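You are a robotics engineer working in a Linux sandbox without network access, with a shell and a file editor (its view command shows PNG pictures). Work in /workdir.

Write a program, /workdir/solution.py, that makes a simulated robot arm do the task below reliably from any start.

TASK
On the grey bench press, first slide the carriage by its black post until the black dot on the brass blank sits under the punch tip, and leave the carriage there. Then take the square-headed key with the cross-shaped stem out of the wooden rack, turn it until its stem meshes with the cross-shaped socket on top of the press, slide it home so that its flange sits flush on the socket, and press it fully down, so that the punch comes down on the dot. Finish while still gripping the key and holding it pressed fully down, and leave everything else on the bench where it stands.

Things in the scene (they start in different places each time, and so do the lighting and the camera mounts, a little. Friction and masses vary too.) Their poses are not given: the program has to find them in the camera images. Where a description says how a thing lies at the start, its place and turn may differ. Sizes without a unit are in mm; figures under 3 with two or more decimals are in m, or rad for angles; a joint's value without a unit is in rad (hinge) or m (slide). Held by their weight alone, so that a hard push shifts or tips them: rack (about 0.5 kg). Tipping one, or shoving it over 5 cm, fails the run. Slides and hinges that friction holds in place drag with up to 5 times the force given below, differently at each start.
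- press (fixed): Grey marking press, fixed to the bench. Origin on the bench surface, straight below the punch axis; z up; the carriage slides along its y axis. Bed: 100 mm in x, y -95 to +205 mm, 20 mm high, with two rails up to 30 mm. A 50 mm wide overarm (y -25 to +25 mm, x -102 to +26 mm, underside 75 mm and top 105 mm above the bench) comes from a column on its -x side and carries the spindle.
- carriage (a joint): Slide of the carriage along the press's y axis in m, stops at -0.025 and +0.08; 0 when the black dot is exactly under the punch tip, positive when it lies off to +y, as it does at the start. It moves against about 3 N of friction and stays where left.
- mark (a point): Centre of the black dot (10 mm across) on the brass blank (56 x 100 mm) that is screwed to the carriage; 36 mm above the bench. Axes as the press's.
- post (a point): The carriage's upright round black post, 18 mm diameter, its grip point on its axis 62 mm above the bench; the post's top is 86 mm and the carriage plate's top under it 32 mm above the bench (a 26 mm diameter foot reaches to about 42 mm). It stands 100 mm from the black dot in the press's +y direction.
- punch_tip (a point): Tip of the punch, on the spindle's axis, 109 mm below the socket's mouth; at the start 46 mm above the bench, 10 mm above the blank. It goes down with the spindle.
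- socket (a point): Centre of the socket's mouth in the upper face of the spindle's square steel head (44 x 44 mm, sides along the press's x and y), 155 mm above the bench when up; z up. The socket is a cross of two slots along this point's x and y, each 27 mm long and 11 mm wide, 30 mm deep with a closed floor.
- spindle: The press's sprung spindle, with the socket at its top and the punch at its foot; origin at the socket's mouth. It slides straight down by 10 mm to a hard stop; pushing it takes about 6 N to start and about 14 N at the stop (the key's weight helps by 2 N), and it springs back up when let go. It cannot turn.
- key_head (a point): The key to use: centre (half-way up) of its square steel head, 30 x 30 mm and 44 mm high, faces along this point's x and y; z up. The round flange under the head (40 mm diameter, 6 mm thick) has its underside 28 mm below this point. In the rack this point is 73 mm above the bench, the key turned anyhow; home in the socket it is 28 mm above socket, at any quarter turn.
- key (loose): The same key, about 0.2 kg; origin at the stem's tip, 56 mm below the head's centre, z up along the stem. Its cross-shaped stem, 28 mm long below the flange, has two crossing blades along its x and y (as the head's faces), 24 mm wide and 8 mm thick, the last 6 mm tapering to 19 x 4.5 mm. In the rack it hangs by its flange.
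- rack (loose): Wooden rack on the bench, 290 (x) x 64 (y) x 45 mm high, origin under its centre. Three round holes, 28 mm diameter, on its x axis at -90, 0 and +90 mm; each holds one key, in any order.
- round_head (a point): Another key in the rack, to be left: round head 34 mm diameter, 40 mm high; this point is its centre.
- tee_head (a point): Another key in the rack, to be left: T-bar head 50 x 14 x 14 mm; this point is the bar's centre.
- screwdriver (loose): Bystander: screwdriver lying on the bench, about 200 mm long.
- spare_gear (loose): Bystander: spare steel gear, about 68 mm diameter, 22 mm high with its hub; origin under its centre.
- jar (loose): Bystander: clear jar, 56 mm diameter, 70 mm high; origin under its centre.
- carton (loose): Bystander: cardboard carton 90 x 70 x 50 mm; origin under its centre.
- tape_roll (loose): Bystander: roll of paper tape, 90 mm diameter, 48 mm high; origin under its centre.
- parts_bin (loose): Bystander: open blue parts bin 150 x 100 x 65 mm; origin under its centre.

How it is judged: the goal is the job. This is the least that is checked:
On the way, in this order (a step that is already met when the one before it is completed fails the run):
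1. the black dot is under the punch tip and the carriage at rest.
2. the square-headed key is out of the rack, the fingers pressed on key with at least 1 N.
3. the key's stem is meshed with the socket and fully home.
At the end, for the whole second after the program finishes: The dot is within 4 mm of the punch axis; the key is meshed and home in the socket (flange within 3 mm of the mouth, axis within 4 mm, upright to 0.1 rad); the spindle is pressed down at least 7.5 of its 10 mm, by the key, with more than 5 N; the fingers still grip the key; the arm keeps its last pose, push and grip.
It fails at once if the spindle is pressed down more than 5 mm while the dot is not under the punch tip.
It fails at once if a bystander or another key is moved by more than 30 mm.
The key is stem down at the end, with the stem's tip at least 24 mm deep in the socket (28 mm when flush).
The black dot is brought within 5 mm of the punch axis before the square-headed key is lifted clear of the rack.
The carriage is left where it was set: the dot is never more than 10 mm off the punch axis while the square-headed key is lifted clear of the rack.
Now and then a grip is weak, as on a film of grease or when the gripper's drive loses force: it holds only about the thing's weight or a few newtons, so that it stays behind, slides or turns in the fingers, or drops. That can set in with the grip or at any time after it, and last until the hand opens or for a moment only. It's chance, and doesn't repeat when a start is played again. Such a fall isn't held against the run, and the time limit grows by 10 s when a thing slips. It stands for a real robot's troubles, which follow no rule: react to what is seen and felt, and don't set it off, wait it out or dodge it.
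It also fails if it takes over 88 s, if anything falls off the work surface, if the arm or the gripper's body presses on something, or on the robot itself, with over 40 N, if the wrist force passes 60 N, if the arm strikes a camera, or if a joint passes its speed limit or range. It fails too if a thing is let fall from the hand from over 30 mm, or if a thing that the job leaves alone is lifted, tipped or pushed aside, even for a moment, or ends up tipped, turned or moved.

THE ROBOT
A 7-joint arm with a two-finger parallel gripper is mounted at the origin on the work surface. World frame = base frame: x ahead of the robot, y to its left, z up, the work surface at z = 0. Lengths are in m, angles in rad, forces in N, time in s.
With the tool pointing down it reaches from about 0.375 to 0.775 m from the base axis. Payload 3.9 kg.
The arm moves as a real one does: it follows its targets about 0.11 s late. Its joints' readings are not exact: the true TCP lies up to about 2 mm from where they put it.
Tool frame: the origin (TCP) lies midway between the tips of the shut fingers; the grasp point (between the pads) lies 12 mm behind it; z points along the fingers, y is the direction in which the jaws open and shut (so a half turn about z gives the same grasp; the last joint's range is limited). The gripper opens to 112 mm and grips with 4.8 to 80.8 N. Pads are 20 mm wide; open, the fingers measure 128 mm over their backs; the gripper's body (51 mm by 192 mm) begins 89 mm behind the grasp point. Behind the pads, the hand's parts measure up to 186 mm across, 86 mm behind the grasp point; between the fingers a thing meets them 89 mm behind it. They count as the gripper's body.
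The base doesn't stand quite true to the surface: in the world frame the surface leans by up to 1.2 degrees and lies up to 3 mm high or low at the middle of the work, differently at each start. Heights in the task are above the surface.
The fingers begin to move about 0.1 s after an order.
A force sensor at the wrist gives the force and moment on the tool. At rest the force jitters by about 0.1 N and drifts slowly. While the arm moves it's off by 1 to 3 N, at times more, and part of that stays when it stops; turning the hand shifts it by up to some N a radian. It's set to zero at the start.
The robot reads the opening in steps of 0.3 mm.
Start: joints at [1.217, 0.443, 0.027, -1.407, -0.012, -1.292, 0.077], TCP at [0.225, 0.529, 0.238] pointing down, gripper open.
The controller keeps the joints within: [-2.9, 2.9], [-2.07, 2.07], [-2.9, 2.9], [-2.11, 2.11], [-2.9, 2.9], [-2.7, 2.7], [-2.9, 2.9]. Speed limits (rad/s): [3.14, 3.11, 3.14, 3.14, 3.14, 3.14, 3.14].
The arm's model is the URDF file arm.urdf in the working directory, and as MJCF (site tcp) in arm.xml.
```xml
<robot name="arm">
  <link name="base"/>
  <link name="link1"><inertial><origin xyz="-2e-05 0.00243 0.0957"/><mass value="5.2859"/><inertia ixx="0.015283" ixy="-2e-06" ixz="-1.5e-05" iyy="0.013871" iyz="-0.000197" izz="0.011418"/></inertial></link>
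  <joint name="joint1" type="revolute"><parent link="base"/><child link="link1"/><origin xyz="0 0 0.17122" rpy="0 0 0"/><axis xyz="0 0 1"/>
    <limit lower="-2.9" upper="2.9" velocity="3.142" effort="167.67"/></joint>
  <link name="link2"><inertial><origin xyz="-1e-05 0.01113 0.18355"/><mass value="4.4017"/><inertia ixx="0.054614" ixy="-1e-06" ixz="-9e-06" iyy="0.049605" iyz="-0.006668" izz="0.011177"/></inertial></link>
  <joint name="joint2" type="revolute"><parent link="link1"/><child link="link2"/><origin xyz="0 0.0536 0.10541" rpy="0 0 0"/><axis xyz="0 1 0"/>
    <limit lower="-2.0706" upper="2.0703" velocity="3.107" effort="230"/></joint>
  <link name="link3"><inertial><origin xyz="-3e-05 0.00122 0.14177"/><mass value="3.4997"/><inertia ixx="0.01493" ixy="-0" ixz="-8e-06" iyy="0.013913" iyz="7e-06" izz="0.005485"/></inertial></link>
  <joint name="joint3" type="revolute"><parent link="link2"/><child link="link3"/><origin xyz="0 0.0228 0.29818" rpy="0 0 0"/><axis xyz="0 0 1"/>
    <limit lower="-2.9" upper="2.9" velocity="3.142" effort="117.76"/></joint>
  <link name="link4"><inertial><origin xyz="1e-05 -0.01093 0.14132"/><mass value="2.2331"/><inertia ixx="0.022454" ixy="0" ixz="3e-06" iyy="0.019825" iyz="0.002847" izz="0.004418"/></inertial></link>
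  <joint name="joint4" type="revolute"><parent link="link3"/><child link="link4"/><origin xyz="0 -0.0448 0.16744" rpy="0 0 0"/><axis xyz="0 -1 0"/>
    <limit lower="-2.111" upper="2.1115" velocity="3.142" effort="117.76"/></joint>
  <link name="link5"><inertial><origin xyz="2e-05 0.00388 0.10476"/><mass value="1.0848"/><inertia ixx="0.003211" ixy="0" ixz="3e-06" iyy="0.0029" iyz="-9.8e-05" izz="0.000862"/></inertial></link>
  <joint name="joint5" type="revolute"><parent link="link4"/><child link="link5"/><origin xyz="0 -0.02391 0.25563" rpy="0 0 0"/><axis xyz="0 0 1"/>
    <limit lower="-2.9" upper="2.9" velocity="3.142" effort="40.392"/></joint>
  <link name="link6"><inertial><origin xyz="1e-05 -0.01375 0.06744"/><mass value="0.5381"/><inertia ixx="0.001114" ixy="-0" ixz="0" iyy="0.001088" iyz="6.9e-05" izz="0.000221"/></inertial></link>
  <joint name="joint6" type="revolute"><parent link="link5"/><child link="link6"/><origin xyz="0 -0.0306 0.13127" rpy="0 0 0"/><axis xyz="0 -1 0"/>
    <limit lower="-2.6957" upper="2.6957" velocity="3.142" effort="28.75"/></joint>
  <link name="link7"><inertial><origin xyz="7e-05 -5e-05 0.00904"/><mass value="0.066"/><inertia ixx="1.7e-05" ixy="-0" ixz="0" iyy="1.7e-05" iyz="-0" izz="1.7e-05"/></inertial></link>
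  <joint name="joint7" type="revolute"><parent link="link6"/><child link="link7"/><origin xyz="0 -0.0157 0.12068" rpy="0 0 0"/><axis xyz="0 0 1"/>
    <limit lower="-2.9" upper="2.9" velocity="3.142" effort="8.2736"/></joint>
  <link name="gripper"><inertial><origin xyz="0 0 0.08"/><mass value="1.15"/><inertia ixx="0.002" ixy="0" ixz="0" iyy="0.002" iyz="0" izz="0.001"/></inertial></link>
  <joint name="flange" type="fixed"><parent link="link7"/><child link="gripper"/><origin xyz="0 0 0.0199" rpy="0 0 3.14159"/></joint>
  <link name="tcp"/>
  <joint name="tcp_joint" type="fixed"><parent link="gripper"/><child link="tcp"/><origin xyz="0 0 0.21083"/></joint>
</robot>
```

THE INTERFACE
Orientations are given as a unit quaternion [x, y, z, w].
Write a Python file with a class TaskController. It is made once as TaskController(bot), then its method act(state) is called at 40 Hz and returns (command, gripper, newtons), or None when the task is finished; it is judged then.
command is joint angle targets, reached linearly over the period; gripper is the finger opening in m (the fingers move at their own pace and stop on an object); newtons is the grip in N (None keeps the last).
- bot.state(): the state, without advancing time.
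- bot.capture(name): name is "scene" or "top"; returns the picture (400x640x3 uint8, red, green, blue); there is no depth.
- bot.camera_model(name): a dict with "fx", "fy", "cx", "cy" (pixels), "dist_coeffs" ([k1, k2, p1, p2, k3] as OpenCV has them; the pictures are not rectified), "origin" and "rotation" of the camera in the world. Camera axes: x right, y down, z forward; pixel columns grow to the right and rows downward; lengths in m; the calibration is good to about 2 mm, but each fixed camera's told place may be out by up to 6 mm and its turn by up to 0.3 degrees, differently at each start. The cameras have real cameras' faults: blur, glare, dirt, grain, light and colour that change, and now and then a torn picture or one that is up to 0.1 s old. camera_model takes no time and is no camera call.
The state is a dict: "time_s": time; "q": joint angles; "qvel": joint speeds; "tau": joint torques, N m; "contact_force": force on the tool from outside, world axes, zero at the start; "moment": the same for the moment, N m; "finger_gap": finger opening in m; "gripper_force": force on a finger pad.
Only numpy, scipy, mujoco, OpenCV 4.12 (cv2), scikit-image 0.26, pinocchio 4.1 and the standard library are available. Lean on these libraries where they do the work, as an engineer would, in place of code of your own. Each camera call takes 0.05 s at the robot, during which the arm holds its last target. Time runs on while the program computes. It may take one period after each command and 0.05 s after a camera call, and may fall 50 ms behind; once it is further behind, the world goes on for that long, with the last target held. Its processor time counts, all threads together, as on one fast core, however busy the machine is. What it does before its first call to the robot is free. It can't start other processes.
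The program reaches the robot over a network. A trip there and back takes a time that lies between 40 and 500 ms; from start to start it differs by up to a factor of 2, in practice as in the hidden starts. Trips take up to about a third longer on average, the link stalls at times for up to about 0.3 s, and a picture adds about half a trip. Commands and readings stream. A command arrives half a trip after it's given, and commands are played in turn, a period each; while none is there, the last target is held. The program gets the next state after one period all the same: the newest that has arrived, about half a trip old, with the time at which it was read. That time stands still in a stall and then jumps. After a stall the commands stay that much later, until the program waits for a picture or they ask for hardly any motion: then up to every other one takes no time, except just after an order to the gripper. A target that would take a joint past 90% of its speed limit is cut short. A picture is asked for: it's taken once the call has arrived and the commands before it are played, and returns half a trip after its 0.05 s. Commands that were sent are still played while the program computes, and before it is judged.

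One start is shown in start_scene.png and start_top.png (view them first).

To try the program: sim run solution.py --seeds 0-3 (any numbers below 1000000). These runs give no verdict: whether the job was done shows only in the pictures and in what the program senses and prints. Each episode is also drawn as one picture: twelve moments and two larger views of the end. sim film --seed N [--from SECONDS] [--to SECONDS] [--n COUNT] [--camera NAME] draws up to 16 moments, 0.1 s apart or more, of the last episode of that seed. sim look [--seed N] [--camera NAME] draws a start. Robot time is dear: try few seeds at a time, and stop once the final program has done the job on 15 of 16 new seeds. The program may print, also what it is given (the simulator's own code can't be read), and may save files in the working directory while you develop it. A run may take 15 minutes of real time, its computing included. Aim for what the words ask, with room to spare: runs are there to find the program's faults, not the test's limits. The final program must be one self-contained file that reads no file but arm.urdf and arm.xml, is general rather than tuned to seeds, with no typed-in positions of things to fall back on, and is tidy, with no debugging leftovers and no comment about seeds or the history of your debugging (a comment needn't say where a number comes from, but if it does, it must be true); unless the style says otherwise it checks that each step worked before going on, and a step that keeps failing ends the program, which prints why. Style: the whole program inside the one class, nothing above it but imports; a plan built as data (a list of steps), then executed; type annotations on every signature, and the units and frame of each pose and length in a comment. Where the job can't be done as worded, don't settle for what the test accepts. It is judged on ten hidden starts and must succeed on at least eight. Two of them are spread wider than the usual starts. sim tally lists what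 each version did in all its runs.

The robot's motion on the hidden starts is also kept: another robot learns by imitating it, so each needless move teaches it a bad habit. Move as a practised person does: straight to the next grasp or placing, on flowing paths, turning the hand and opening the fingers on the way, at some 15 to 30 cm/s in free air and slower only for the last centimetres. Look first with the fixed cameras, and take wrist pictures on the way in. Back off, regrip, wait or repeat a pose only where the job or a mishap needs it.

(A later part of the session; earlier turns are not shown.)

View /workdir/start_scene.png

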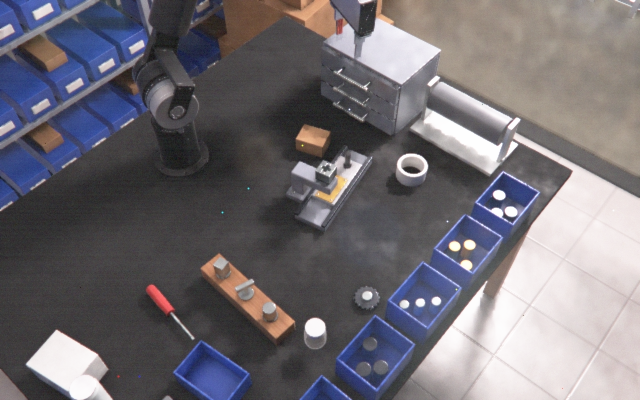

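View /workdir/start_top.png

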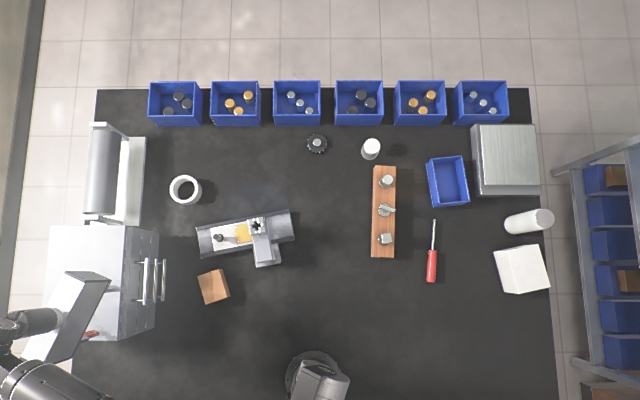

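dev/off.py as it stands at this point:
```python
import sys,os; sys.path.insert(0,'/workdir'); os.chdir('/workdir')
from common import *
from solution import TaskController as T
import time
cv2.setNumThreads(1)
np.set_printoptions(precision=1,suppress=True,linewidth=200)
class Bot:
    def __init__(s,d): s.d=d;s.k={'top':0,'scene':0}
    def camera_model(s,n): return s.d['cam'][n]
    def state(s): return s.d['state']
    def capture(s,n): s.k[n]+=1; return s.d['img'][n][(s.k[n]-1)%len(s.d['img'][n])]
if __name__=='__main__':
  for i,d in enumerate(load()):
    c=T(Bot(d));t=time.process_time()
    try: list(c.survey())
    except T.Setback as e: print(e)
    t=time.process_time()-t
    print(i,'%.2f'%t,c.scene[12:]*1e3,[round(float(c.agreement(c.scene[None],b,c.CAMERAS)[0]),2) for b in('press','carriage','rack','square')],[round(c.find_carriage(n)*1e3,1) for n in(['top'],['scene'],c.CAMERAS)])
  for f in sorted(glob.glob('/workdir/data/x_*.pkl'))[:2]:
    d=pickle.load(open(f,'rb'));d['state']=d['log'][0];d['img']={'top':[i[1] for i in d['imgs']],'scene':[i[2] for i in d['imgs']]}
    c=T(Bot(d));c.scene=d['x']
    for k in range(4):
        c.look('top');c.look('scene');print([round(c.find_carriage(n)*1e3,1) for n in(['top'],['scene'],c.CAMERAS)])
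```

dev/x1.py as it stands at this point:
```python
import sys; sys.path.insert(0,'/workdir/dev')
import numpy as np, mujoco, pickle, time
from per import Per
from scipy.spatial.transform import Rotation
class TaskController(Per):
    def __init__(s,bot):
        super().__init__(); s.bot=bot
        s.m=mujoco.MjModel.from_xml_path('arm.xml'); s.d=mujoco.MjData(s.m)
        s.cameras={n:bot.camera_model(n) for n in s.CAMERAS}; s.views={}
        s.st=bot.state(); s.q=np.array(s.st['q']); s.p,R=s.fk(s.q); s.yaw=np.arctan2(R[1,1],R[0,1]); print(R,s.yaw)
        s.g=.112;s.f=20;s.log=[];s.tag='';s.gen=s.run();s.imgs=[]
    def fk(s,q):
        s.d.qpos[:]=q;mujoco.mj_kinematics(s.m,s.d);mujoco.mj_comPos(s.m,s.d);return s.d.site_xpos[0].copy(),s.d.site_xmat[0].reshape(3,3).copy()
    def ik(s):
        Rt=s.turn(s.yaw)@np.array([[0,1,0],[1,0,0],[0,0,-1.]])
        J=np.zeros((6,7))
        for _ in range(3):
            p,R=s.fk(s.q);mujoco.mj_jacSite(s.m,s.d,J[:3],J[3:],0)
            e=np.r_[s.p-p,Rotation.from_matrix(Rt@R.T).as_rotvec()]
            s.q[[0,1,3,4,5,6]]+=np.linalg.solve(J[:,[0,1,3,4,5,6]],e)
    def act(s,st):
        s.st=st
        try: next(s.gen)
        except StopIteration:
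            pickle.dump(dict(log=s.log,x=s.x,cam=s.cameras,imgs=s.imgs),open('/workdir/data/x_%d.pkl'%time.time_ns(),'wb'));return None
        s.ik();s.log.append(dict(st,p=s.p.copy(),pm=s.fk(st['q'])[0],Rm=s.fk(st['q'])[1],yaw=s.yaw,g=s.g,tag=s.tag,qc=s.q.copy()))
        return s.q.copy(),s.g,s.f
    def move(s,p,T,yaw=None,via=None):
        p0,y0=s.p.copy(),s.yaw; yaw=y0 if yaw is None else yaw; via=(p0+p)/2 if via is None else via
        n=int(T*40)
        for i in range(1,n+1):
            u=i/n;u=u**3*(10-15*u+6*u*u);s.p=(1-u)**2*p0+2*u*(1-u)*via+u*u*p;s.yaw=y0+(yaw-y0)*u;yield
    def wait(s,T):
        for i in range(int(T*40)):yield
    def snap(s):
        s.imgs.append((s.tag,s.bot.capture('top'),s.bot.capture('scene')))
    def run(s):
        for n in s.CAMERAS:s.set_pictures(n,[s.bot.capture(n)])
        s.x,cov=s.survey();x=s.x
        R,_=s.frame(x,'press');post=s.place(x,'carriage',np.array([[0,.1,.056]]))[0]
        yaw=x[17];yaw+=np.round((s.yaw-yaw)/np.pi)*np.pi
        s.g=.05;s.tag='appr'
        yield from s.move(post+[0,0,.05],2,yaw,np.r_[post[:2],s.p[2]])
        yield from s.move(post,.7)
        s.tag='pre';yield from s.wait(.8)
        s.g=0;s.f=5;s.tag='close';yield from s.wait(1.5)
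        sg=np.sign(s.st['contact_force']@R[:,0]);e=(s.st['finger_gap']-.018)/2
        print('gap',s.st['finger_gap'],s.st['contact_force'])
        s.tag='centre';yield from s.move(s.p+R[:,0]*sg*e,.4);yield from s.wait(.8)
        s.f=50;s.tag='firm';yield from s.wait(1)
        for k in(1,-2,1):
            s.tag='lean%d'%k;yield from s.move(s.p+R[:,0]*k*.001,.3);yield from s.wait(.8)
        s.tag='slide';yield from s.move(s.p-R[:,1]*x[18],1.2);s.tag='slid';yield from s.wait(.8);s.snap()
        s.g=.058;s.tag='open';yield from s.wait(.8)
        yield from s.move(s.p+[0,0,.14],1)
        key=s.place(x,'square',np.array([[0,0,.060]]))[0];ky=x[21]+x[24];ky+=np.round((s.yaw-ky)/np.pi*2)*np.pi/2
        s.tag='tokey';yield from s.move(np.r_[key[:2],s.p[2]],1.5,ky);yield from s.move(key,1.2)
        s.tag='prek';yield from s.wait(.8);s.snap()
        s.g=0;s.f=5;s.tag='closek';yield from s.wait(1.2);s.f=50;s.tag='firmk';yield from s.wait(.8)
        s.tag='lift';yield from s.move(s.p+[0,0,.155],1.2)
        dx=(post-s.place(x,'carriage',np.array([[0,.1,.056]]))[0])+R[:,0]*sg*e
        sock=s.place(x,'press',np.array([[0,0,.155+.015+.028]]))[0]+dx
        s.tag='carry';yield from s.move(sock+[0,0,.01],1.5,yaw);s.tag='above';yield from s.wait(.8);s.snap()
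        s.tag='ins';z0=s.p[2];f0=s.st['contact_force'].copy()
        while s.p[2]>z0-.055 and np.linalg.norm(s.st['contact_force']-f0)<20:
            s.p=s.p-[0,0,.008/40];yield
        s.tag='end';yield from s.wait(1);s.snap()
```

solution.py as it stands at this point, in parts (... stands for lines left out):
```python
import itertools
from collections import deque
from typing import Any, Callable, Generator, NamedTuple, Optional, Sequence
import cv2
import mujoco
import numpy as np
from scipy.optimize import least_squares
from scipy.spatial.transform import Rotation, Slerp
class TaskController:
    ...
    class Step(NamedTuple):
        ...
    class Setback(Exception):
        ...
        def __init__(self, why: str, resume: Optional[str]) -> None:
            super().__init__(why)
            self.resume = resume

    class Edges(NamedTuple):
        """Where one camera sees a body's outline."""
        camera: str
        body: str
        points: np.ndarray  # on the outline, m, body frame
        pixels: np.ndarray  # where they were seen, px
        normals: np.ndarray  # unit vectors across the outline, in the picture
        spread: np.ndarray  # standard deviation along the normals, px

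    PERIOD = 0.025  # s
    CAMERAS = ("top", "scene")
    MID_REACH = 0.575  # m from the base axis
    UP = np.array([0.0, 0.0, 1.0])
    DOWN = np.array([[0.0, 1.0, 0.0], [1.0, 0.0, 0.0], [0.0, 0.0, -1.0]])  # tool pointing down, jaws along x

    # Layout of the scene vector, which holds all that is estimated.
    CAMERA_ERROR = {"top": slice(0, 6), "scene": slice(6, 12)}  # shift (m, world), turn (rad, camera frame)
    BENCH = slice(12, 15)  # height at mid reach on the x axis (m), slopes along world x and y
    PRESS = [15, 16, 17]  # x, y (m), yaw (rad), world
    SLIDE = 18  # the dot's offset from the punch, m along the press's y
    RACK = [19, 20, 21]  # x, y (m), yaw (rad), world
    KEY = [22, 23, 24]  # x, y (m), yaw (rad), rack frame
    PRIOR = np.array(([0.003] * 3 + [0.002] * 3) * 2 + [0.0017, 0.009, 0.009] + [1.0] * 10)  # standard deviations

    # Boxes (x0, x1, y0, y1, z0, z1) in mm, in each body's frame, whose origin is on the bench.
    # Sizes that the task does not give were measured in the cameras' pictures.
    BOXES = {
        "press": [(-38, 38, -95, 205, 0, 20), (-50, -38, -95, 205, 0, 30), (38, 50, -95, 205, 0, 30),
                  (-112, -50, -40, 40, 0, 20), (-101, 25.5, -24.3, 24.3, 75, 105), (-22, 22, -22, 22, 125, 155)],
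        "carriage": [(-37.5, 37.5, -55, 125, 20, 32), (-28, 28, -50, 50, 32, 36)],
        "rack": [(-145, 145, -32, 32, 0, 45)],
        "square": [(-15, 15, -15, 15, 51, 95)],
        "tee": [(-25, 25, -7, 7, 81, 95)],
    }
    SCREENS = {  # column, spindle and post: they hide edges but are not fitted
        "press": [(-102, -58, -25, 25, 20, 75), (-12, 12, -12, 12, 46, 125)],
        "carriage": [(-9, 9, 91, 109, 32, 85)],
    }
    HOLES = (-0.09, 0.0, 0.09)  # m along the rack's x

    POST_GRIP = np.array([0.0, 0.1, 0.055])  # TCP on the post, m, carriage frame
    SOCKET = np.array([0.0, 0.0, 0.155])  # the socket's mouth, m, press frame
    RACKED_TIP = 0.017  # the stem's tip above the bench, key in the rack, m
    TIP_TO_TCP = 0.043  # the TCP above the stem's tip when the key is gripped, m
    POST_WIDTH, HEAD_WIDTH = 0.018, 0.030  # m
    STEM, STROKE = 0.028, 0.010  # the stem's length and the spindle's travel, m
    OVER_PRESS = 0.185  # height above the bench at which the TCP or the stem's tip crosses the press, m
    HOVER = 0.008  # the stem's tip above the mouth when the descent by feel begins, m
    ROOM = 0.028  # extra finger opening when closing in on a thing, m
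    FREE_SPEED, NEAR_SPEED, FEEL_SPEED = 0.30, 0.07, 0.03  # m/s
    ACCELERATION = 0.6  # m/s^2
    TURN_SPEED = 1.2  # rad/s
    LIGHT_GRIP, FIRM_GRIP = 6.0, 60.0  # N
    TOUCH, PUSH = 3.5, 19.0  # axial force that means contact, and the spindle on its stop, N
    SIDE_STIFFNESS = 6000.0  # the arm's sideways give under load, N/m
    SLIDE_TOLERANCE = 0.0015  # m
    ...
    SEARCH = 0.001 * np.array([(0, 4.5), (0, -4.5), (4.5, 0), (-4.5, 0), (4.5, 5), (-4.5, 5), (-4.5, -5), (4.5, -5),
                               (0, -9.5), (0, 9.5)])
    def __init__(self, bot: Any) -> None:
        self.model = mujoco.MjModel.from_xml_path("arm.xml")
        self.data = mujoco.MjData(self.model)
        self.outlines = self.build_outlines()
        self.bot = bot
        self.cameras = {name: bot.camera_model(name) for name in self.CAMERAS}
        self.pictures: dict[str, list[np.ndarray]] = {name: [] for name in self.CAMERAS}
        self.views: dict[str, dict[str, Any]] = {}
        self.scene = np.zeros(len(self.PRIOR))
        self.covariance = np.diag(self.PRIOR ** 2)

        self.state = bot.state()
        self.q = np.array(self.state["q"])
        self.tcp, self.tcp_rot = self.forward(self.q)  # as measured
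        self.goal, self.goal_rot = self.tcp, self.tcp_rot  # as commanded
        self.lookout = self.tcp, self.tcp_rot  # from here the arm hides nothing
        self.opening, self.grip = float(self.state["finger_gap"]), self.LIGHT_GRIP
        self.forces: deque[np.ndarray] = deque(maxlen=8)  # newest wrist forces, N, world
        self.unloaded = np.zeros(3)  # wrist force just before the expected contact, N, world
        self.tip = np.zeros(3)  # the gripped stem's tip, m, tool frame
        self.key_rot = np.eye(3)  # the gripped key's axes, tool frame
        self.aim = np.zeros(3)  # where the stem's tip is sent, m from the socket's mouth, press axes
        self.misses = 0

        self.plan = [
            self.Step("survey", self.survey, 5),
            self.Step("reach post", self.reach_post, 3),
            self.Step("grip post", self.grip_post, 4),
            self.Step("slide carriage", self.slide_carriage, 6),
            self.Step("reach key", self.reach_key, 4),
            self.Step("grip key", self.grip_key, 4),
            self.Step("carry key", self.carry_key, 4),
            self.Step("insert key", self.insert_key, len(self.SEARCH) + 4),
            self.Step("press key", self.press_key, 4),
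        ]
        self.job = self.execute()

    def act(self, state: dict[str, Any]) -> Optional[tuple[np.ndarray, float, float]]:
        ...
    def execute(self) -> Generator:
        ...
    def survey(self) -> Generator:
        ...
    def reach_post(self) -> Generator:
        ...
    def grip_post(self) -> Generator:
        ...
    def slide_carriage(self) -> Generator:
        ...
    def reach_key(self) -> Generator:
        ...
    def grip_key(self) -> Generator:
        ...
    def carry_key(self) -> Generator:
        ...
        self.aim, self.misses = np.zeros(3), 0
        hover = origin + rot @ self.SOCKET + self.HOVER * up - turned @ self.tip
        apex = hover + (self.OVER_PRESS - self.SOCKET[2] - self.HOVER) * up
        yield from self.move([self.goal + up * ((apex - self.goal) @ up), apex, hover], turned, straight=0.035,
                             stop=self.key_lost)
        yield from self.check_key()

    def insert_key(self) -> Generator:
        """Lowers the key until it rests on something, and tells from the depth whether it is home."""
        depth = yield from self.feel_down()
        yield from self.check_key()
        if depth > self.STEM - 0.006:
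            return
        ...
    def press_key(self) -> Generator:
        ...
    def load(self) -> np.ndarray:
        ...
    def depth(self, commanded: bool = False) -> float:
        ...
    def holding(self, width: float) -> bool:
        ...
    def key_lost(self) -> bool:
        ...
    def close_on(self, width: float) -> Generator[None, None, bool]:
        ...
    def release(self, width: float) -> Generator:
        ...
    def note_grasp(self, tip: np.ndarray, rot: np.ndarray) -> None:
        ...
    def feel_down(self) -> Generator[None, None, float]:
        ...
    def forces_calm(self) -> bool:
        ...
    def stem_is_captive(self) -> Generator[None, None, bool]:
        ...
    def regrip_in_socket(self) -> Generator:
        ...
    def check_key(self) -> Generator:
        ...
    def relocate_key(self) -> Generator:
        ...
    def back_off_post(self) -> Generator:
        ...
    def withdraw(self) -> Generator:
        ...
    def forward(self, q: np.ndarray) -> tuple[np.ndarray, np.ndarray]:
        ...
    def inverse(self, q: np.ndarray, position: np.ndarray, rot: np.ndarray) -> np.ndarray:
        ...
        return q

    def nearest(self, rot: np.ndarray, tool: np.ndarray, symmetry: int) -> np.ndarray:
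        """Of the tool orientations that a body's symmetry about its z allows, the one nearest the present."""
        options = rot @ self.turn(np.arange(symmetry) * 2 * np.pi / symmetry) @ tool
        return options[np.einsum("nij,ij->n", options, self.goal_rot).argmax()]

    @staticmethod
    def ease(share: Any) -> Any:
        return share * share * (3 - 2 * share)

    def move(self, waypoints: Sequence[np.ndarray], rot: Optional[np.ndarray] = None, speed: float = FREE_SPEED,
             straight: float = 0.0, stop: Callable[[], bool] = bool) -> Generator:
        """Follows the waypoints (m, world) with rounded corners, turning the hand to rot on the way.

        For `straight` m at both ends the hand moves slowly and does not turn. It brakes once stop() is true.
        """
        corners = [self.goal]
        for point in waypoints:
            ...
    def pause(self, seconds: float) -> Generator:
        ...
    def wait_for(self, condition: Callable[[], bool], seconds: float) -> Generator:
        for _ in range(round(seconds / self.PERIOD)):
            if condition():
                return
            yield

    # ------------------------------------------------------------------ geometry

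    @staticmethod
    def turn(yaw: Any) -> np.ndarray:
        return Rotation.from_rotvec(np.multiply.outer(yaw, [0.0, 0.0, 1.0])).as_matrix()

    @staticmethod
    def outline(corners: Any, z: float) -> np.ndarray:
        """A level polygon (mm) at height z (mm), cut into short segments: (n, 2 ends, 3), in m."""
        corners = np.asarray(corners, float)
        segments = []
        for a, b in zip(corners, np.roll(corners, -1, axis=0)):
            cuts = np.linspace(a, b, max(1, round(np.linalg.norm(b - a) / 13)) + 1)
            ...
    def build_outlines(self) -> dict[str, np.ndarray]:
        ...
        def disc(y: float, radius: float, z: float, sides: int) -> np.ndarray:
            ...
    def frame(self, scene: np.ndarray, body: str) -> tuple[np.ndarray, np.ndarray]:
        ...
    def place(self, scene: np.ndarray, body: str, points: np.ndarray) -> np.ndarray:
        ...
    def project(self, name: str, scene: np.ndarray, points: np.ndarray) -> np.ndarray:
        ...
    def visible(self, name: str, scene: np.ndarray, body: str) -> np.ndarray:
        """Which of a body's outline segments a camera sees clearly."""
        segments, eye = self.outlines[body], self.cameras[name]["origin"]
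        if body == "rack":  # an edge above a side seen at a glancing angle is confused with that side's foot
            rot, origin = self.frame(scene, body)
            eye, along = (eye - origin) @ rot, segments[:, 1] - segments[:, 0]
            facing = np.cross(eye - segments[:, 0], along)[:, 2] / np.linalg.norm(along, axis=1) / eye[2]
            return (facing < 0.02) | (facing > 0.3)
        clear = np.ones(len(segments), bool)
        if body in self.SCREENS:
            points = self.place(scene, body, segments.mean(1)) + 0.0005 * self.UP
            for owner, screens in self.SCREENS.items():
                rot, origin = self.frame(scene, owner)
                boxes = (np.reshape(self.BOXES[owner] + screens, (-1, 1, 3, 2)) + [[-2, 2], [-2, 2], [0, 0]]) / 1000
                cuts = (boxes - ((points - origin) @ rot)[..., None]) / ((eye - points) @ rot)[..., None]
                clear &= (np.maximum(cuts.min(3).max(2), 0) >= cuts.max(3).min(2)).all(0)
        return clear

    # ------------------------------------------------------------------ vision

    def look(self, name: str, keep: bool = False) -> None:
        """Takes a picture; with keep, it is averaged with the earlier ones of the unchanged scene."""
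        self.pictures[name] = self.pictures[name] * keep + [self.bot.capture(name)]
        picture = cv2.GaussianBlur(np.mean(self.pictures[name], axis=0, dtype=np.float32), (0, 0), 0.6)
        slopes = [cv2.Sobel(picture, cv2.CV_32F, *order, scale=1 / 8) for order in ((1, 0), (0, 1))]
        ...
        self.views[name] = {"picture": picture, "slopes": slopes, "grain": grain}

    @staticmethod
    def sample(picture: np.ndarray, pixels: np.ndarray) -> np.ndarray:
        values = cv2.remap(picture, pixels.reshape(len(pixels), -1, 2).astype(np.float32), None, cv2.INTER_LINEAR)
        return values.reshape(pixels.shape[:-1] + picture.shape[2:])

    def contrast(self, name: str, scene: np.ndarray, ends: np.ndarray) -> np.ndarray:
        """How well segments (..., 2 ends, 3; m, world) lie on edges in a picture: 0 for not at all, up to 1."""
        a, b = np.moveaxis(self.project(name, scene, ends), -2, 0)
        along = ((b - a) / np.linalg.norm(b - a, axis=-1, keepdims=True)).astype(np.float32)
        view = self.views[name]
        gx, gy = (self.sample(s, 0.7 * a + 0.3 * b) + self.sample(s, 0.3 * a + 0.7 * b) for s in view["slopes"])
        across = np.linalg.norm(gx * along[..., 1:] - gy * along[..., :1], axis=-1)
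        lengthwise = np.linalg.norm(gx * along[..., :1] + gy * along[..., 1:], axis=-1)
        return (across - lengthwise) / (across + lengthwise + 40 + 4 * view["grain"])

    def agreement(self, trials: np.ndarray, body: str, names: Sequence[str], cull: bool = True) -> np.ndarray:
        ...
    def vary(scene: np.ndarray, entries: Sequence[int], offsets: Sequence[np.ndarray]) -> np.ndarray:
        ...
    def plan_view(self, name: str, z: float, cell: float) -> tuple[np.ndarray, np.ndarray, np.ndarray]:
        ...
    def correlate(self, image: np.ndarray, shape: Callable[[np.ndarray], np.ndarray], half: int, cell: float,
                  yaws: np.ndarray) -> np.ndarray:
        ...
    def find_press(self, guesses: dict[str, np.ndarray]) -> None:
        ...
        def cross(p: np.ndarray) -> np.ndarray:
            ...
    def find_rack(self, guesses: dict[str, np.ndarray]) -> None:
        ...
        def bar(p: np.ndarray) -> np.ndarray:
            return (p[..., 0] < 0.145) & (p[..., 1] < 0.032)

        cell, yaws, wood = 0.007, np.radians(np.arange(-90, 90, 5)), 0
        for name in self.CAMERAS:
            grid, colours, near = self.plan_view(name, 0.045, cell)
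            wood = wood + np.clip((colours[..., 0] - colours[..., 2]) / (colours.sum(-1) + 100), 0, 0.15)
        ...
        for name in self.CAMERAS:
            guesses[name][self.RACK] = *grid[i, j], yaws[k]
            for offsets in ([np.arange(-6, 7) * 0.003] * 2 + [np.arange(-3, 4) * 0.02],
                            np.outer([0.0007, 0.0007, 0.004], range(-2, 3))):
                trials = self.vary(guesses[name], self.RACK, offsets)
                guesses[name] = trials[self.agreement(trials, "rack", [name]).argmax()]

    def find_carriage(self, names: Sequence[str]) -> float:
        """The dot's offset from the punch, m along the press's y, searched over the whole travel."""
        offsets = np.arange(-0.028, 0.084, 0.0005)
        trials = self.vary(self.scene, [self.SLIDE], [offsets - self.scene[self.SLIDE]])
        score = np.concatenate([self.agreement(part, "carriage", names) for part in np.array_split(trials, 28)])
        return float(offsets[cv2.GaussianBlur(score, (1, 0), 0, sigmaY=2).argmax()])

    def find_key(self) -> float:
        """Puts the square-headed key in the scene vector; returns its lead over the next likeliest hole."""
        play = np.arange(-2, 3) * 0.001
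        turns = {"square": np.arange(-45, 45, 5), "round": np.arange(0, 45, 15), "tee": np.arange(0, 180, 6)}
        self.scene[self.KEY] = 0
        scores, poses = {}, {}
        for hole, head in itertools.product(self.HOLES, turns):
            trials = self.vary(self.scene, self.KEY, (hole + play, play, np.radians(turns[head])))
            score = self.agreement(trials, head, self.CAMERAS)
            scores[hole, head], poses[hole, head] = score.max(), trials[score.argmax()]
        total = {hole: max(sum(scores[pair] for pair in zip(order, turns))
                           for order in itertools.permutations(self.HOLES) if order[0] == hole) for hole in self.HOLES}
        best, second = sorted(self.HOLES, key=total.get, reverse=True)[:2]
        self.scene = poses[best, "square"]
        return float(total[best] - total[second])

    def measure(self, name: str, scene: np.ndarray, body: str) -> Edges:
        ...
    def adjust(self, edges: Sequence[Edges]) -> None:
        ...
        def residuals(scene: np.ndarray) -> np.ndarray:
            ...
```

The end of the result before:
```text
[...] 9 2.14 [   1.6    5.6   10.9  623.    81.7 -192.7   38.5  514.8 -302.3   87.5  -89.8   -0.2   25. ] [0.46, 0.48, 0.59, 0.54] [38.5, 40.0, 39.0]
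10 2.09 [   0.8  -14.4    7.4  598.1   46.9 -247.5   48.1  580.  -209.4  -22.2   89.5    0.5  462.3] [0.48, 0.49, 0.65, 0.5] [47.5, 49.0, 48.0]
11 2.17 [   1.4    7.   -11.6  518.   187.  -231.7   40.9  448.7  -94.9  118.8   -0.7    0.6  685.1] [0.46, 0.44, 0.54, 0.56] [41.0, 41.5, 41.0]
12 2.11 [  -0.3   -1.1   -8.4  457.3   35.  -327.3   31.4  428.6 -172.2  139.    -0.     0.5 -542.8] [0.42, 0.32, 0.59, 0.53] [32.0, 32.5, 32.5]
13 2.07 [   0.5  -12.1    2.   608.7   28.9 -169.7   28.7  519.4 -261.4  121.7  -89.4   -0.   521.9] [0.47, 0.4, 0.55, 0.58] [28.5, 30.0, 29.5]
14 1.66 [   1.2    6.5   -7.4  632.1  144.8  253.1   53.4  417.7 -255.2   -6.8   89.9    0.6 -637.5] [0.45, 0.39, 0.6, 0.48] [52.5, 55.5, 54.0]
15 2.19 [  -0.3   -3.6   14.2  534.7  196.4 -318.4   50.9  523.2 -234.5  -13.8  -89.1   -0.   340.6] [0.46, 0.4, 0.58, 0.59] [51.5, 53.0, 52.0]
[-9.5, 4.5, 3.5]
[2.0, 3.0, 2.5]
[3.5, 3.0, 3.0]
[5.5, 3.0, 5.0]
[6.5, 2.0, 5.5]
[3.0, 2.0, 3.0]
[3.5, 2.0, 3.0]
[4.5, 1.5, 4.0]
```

```bash
cd /workdir/dev; cat > v6.py <<'E'
from off import *
o=[]
for f in sorted(glob.glob('/workdir/data/x_*.pkl'))[:2]:
    d=pickle.load(open(f,'rb'));d['state']=d['log'][0];d['img']={}
    c=T(Bot(d));x=d['x'].copy();x[18]=.0018
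    for k,n in((1,'top'),(2,'scene')):
        im=np.mean([i[k] for i in d['imgs'][(0 if k==1 else 1):(1 if k==1 else 4)]],0).astype(np.float32)
        g=np.stack(np.meshgrid(np.arange(-55,55,.25),np.arange(-100,140,.25),[34],indexing='ij'),-1)[:,:,0]/1e3
        uv=c.project(n,x,c.place(x,'carriage',g.reshape(-1,3))).reshape(g.shape[:2]+(2,)).astype(np.float32)
        r=np.clip(cv2.remap(im,uv,None,cv2.INTER_CUBIC),0,255).astype(np.uint8)
        print(n,[(y,*r[200:300,(y+100)*4].mean(0).astype(int).tolist()) for y in range(-62,-42,2)])
        for y in(-60,-50,50,100,125): cv2.line(r,((y+100)*4,0),((y+100)*4,140),(255,0,0),1)
        o.append(r)
save('z',tile(o,2))
E
python v6.py
```

View /workdir/pics/z.png

```text
top [(-62, 114, 117, 119), (-60, 114, 116, 118), (-58, 112, 114, 116), (-56, 109, 111, 112), (-54, 107, 108, 107), (-52, 109, 107, 103), (-50, 116, 112, 105), (-48, 128, 121, 110), (-46, 134, 125, 112), (-44, 134, 124, 109)]
scene [(-62, 99, 99, 100), (-60, 97, 96, 95), (-58, 94, 92, 91), (-56, 96, 93, 93), (-54, 107, 102, 99), (-52, 120, 109, 97), (-50, 137, 116, 87), (-48, 167, 136, 89), (-46, 187, 148, 91), (-44, 190, 150, 89)]
top [(-62, 221, 228, 237), (-60, 222, 229, 238), (-58, 222, 230, 239), (-56, 216, 223, 231), (-54, 206, 210, 214), (-52, 198, 197, 192), (-50, 201, 194, 175), (-48, 226, 214, 177), (-46, 251, 236, 183), (-44, 254, 240, 176)]
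scene [(-62, 141, 140, 147), (-60, 131, 131, 137), (-58, 113, 113, 119), (-56, 94, 95, 99), (-54, 87, 87, 89), (-52, 93, 90, 87), (-50, 106, 94, 83), (-48, 122, 100, 76), (-46, 144, 112, 76), (-44, 161, 123, 79)]
```

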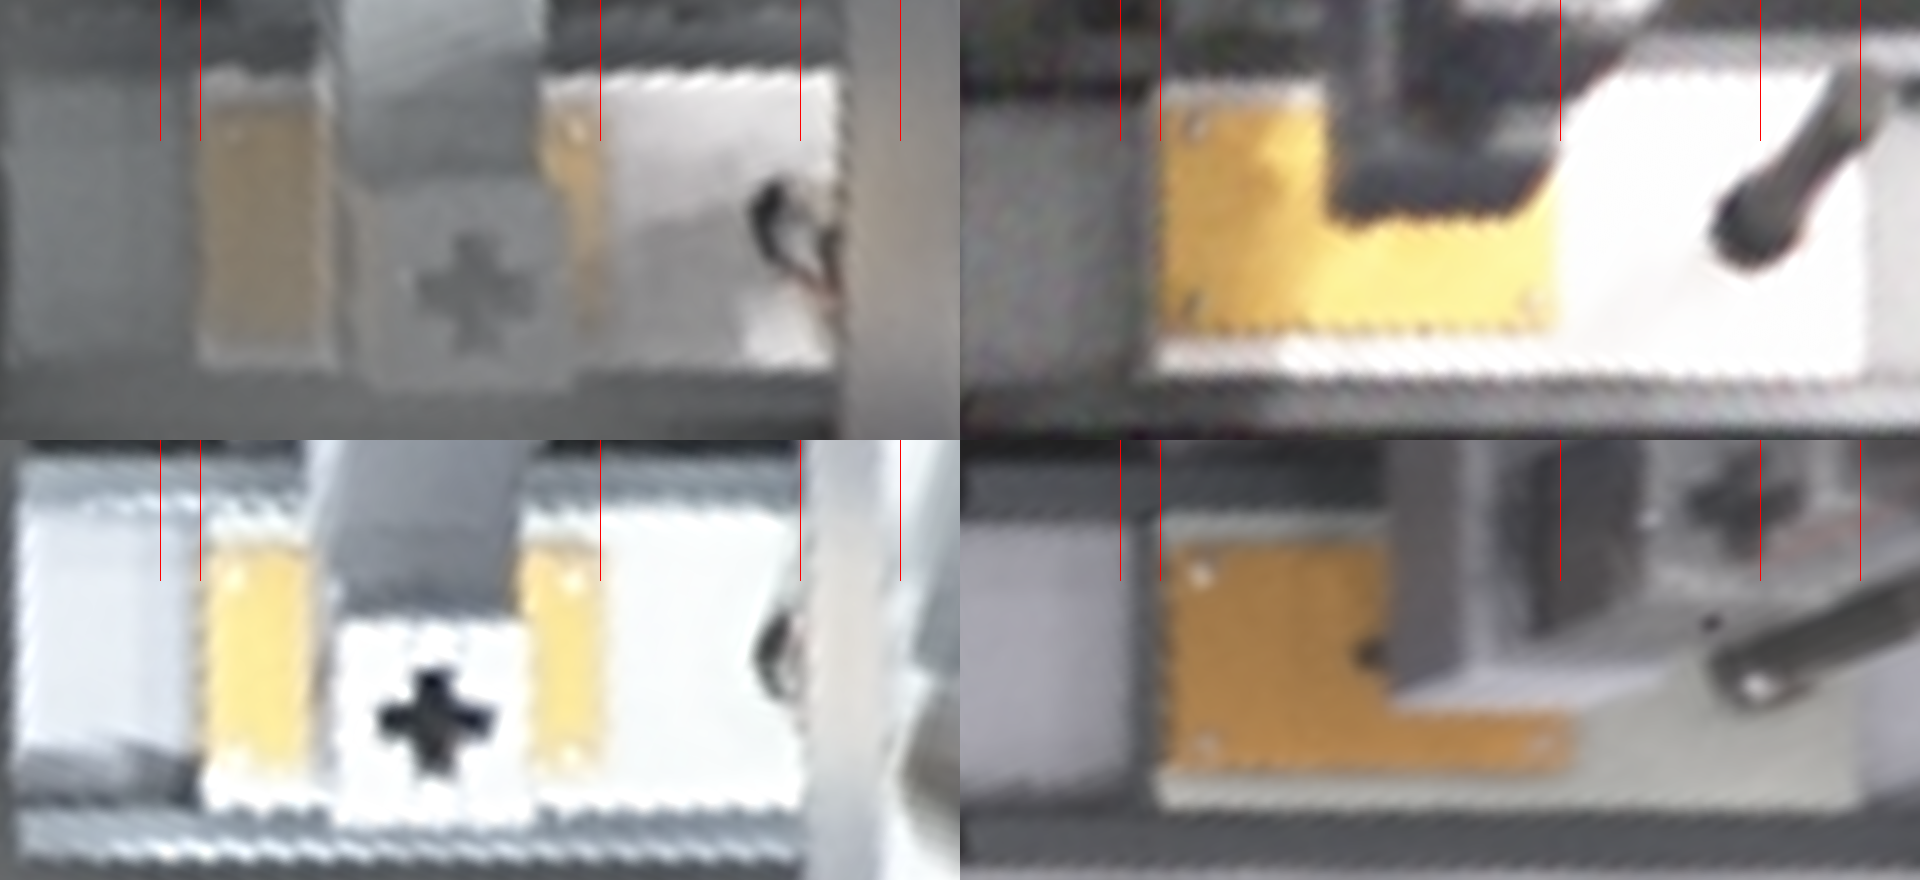

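```bash
cd /workdir; python - <<'E'
s=open('solution.py').read()
s=s.replace("(-37.5, 37.5, -55, 125, 20, 32)","(-37.5, 37.5, -50, 125, 20, 32)")
s=s.replace('''    HOLES = (-0.09''','''    HAND = [(-26, 26, -96, 96, -211, -98), (-11, 11, -24, 24, -98, 0)]  # body and fingers, mm, tool frame
    HOLES = (-0.09''')
a=s.index("        clear = np.ones(len(segments), bool)"); b=s.index("    # ------------------------------------------------------------------ vision")
s=s[:a]+'''        if body in self.SCREENS:
            return self.in_sight(name, scene, self.place(scene, body, segments.mean(1)))
        return np.ones(len(segments), bool)

    def in_sight(self, name: str, scene: np.ndarray, points: np.ndarray) -> np.ndarray:
        """Which points (m, world) neither the press nor the hand hides from a camera."""
        points = points + 0.0005 * self.UP
        solids = [(*self.frame(scene, body), self.BOXES[body] + screens) for body, screens in self.SCREENS.items()]
        clear = np.ones(len(points), bool)
        for rot, origin, boxes in solids + [(self.tcp_rot, self.tcp, self.HAND)]:
            limits = (np.reshape(boxes, (-1, 1, 3, 2)) + [[-2, 2], [-2, 2], [0, 0]]) / 1000
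            cuts = (limits - ((points - origin) @ rot)[..., None]) / ((self.cameras[name]["origin"] - points) @ rot)[..., None]
            clear &= (np.maximum(cuts.min(3).max(2), 0) >= cuts.max(3).min(2)).all(0)
        return clear

'''+s[b:]
a=s.index("    def find_carriage"); b=s.index("    def find_key")
s=s[:a]+'''    def find_carriage(self, names: Sequence[str]) -> float:
        """The dot's offset from the punch, m along the press's y: from the brass's colour, then the outline."""
        spots = np.array(list(itertools.product(np.linspace(-0.023, 0.023, 7), np.arange(-0.08, 0.135, 0.001), [0.036])))
        points = self.place(self.scene, "press", spots)
        offsets, score = np.arange(-0.025, 0.081, 0.001), 0
        for name in names:
            clear = self.in_sight(name, self.scene, points)
            if clear.any():
                colours = self.sample(self.views[name]["picture"], self.project(name, self.scene, points[clear]))
                warmth = self.warmth(colours)
                steel, brass = np.percentile(warmth, [20, 85])
                evidence = np.clip(warmth, steel, (steel + 2 * brass) / 3) - (2 * steel + brass) / 3
                score = score + (np.abs(spots[clear, 1] - offsets[:, None]) < 0.05) @ evidence
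        nearby = offsets[np.argmax(score)] + np.arange(-16, 17) * 0.00025
        trials = self.vary(self.scene, [self.SLIDE], [nearby - self.scene[self.SLIDE]])
        score = self.agreement(trials, "carriage", names)
        return float(nearby[cv2.GaussianBlur(score, (1, 0), 0, sigmaY=3).argmax()])

'''+s[b:]
s=s.replace("np.clip((colours[..., 0] - colours[..., 2]) / (colours.sum(-1) + 100), 0, 0.15)","np.clip(self.warmth(colours), 0, 0.15)")
s=s.replace('''    def contrast(self''','''    @staticmethod
    def warmth(colours: np.ndarray) -> np.ndarray:
        """High for wood and brass, near zero for steel and the bench."""
        return (colours[..., 0] - colours[..., 2]) / (colours.sum(-1) + 100)

    def contrast(self''')
open('solution.py','w').write(s)
s=open('dev/off.py').read()
s=s.replace("c.look('top');c.look('scene');","c.tcp,c.tcp_rot=[(l['pm'],l['Rm']) for l in d['log'] if l['tag']==d['imgs'][k][0]][-1];c.look('top');c.look('scene');")
open('dev/off.py','w').write(s)
E
cd dev; OMP_NUM_THREADS=1 OPENBLAS_NUM_THREADS=1 python off.py
cat > log.py <<'E'
import sys; sys.path.insert(0,'/workdir')
import numpy as np, pickle, time
import solution
class TaskController(solution.TaskController):
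    def __init__(s,bot):
        super().__init__(bot); s.log=[]; s.imgs=[]; s.tag=''
        def wrap(st):
            def run():
                s.tag=st.name.replace(' ','_'); yield from st.run()
            return st._replace(run=run)
        s.plan=[wrap(p) for p in s.plan]; s.id=time.time_ns()
    def look(s,name,keep=False):
        super().look(name,keep); s.imgs.append((s.tag,name,s.pictures[name][-1],s.tcp,s.tcp_rot,s.scene.copy()))
    def find_carriage(s,names):
        r=super().find_carriage(names); print('  carriage',names,round(r*1e3,2)); return r
    def dump(s):
        pickle.dump(dict(log=s.log,x=s.scene,cam=s.cameras,imgs=s.imgs),open('/workdir/data/x_%d.pkl'%s.id,'wb'))
    def act(s,st):
        tag=s.tag; r=super().act(st)
        if tag!=s.tag and tag=='survey': s.x0=s.scene.copy(); print('  id',s.id,np.round(s.scene[15:]*1e3,1))
        if tag!=s.tag and tag=='grip_post': print('  touch',np.round((s.scene-s.x0)[15:17]*1e3,1))
        s.log.append(dict(st,p=s.goal.copy(),pm=s.tcp,Rm=s.tcp_rot,tag=s.tag,qc=s.q.copy(),tip=s.tip.copy(),un=s.unloaded.copy()))
        if tag!=s.tag and tag=='insert_key':
            L=[l for l in s.log if l['tag']==tag]; R=s.frame(s.scene,'press')[0]
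            F=np.array([(l['contact_force']-s.unloaded)@R for l in L[12:]])
            print('  insert: %.1fs maxlat'%(L[-1]['time_s']-L[0]['time_s']),np.round(abs(F).max(0),1),'shift',np.round((s.tcp-L[0]['p'])@R*1e3,1)[:2])
        if r is None: s.dump()
        return r
E
cd ..; sim run dev/log.py --seeds 2-5
```

```text
0 2.08 [   0.2  -14.     3.9  422.7  156.   316.9   38.7  610.8 -190.3   14.4  -89.4    0.9  499.9] [0.5, 0.41, 0.65, 0.54] [39.0, 39.0, 38.8]
1 1.94 [   1.9   -5.8   11.5  539.7  134.5 -344.    61.5  439.8 -246.3   10.    -0.     0.4  673.6] [0.38, 0.42, 0.59, 0.54] [61.3, 60.0, 61.5]
2 1.93 [   1.7   -0.4   12.   546.1  131.  -286.9   52.1  620.5 -267.4  -66.6    0.     0.2 -418.3] [0.43, 0.47, 0.61, 0.51] [51.8, 52.5, 52.0]
3 1.93 [  -0.3   13.3   -0.7  520.9   33.7   55.6   28.8  471.8 -132.1   73.5   89.6    1.1 -409.1] [0.46, 0.49, 0.62, 0.58] [29.0, 31.0, 29.3]
4 1.94 [   1.2  -17.    -5.   554.7   81.6 -296.5   52.   524.2 -114.6  111.8    0.3    1.3 -435.9] [0.48, 0.5, 0.63, 0.58] [52.0, 52.0, 52.0]
5 1.85 [   0.2   -6.3   15.2  622.   144.1 -153.9   26.5  487.2 -118.8 -135.1   89.2    1.3 -357.6] [0.41, 0.34, 0.62, 0.46] [77.0, 27.5, 26.8]
6 2.00 [  1.7 -12.    0.8 483.  147.3 -84.5  69.7 604.  -90.8  58.7 -89.2   0.8  63.3] [0.47, 0.53, 0.56, 0.53] [69.3, 70.0, 69.3]
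7 1.75 [   0.2   -8.8   -6.9  560.5   19.1  197.2   63.2  538.  -174.9 -118.1    0.6    0.5 -388.8] [0.48, 0.53, 0.65, 0.57] [63.0, 66.0, 64.0]
8 2.25 [   1.4  -12.4   -6.4  506.6  119.8  192.    56.9  612.7 -141.2 -143.2  -89.2    0.1   20.5] [0.38, 0.39, 0.63, 0.44] [56.0, 58.0, 56.5]
9 1.97 [   1.6    5.5   10.9  622.9   81.7 -192.8   38.3  514.8 -302.3   87.5  -89.7   -0.2   25. ] [0.46, 0.49, 0.59, 0.54] [38.3, 38.0, 38.3]
10 2.13 [   0.8  -14.5    7.4  598.    46.9 -247.5   47.9  580.  -209.4  -22.2   89.5    0.4  463.4] [0.49, 0.49, 0.65, 0.5] [47.3, 49.0, 47.5]
11 2.03 [   1.6    7.4  -11.6  518.   186.8 -231.8   40.4  448.6  -95.   118.8   -0.7    0.6  684.8] [0.46, 0.45, 0.54, 0.56] [40.5, 40.3, 40.5]
12 1.92 [  -0.2   -1.1   -8.4  457.3   35.  -327.4   31.2  428.6 -172.2  139.    -0.     0.5 -542.4] [0.42, 0.34, 0.59, 0.53] [30.0, 31.5, 31.0]
13 2.15 [   0.6  -12.     2.1  608.7   28.7 -169.6   28.3  519.5 -261.4  121.7  -89.4    0.   520.1] [0.47, 0.43, 0.55, 0.58] [28.3, 29.0, 28.5]
14 2.10 [   1.2    6.6   -7.5  632.1  144.8  253.3   53.5  417.7 -255.3   -6.8   89.9    0.6 -637.6] [0.45, 0.39, 0.6, 0.48] [53.0, 54.8, 53.5]
15 2.39 [  -0.2   -3.5   14.1  534.7  196.4 -318.5   50.8  523.2 -234.5  -13.8  -89.1   -0.   340.5] [0.46, 0.41, 0.58, 0.59] [51.5, 51.8, 51.5]
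[2.3, 2.5, 2.3]
[1.5, 1.8, 1.5]
[1.8, 2.0, 1.8]
[0.8, 0.5, 0.8]
[4.3, 2.8, 3.8]
[3.0, 2.5, 3.0]
[3.3, 2.5, 3.0]
[4.0, 2.8, 3.8]
seed 2: ran (13.72 s, 0.38 s of it while the program computed)
  peaks (forces smoothed over 0.04 s; joint_speed as a share of its limit): {'wrist_N': 30.5, 'joint_speed': 0.2}
  printed:
      carriage ('top', 'scene') 52.25
      id 1799217025280797802 [ 5.460e+02  1.311e+02 -2.868e+02  5.210e+01  6.204e+02 -2.673e+02
     -6.650e+01 -0.000e+00  2.000e-01 -4.129e+02]
      touch [-1.   0.3]
      carriage ['scene'] 4.0
    6.3 s, slide carriage: the dot is 4.3 mm off the punch
      carriage ['scene'] 4.25
    7.5 s, slide carriage: the dot is 4.3 mm off the punch
      carriage ['scene'] 4.0
    8.6 s, slide carriage: the dot is 4.1 mm off the punch
      carriage ['scene'] 4.0
    9.9 s, slide carriage: the dot is 4.1 mm off the punch
      carriage ['scene'] 4.25
    11.0 s, slide carriage: the dot is 4.2 mm off the punch
      carriage ['scene'] 4.0
    12.2 s, slide carriage: the dot is 4.1 mm off the punch
    Giving up at 'slide carriage': the dot is 4.1 mm off the punch
seed 3: ran (12.82 s, 0.3 s of it while the program computed)
  peaks (forces smoothed over 0.04 s; joint_speed as a share of its limit): {'wrist_N': 42.7, 'joint_speed': 0.31}
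  printed:
      carriage ('top', 'scene') 29.25
      id 1799217025188503181 [ 520.9   33.7   55.9   28.8  471.8 -132.1   73.5   89.7    1.1 -407.5]
      touch [1.5 0.1]
      carriage ['scene'] 4.25
    5.8 s, slide carriage: the dot is 3.9 mm off the punch
      carriage ['scene'] 4.25
    7.0 s, slide carriage: the dot is 3.9 mm off the punch
      carriage ['scene'] 3.75
    8.0 s, slide carriage: the dot is 3.7 mm off the punch
      carriage ['scene'] 3.75
    9.1 s, slide carriage: the dot is 3.7 mm off the punch
      carriage ['scene'] 3.75
    10.2 s, slide carriage: the dot is 3.7 mm off the punch
      carriage ['scene'] 3.75
    11.3 s, slide carriage: the dot is 3.7 mm off the punch
    Giving up at 'slide carriage': the dot is 3.7 mm off the punch
seed 4: ran (13.25 s, 0.46 s of it while the program computed)
  peaks (forces smoothed over 0.04 s; joint_speed as a share of its limit): {'wrist_N': 29.37, 'joint_speed': 0.2}
  printed:
      carriage ('top', 'scene') 52.0
      id 1799217025058129416 [ 5.547e+02  8.160e+01 -2.965e+02  5.200e+01  5.242e+02 -1.146e+02
      1.117e+02  4.000e-01  1.400e+00 -4.382e+02]
      touch [ 3.7 -1.1]
      carriage ['scene'] 3.5
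    6.4 s, slide carriage: the dot is 4.0 mm off the punch
      carriage ['scene'] 3.5
    7.5 s, slide carriage: the dot is 3.7 mm off the punch
      carriage ['scene'] 3.5
    8.6 s, slide carriage: the dot is 3.6 mm off the punch
      carriage ['scene'] 3.5
    9.6 s, slide carriage: the dot is 3.6 mm off the punch
      carriage ['scene'] 3.5
    10.7 s, slide carriage: the dot is 3.5 mm off the punch
      carriage ['scene'] 3.5
    11.8 s, slide carriage: the dot is 3.5 mm off the punch
    Giving up at 'slide carriage': the dot is 3.5 mm off the punch
seed 5: ran (13.2 s, 0.41 s of it while the program computed)
  peaks (forces smoothed over 0.04 s; joint_speed as a share of its limit): {'wrist_N': 28.28, 'joint_speed': 0.23}
  printed:
      carriage ('top', 'scene') 26.75
      id 1799217025502149886 [ 622.   144.1 -153.9   26.5  487.2 -118.8 -135.    89.3    1.3 -357.2]
      touch [ 0.2 -0. ]
      carriage ['scene'] 9.25
    6.2 s, slide carriage: the dot is 8.6 mm off the punch
      carriage ['scene'] 8.75
    7.2 s, slide carriage: the dot is 8.5 mm off the punch
      carriage ['scene'] 8.75
    8.3 s, slide carriage: the dot is 8.4 mm off the punch
      carriage ['scene'] 8.25
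    9.5 s, slide carriage: the dot is 8.2 mm off the punch
      carriage ['scene'] 8.25
    10.6 s, slide carriage: the dot is 8.2 mm off the punch
      carriage ['scene'] 8.25
    11.7 s, slide carriage: the dot is 8.2 mm off the punch
    Giving up at 'slide carriage': the dot is 8.2 mm off the punch
seed 2 drawn, picture: /workdir/pics/film_22_2.png
seed 3 drawn, picture: /workdir/pics/film_22_3.png
seed 4 drawn, picture: /workdir/pics/film_22_4.png
seed 5 drawn, picture: /workdir/pics/film_22_5.png
4 run
```

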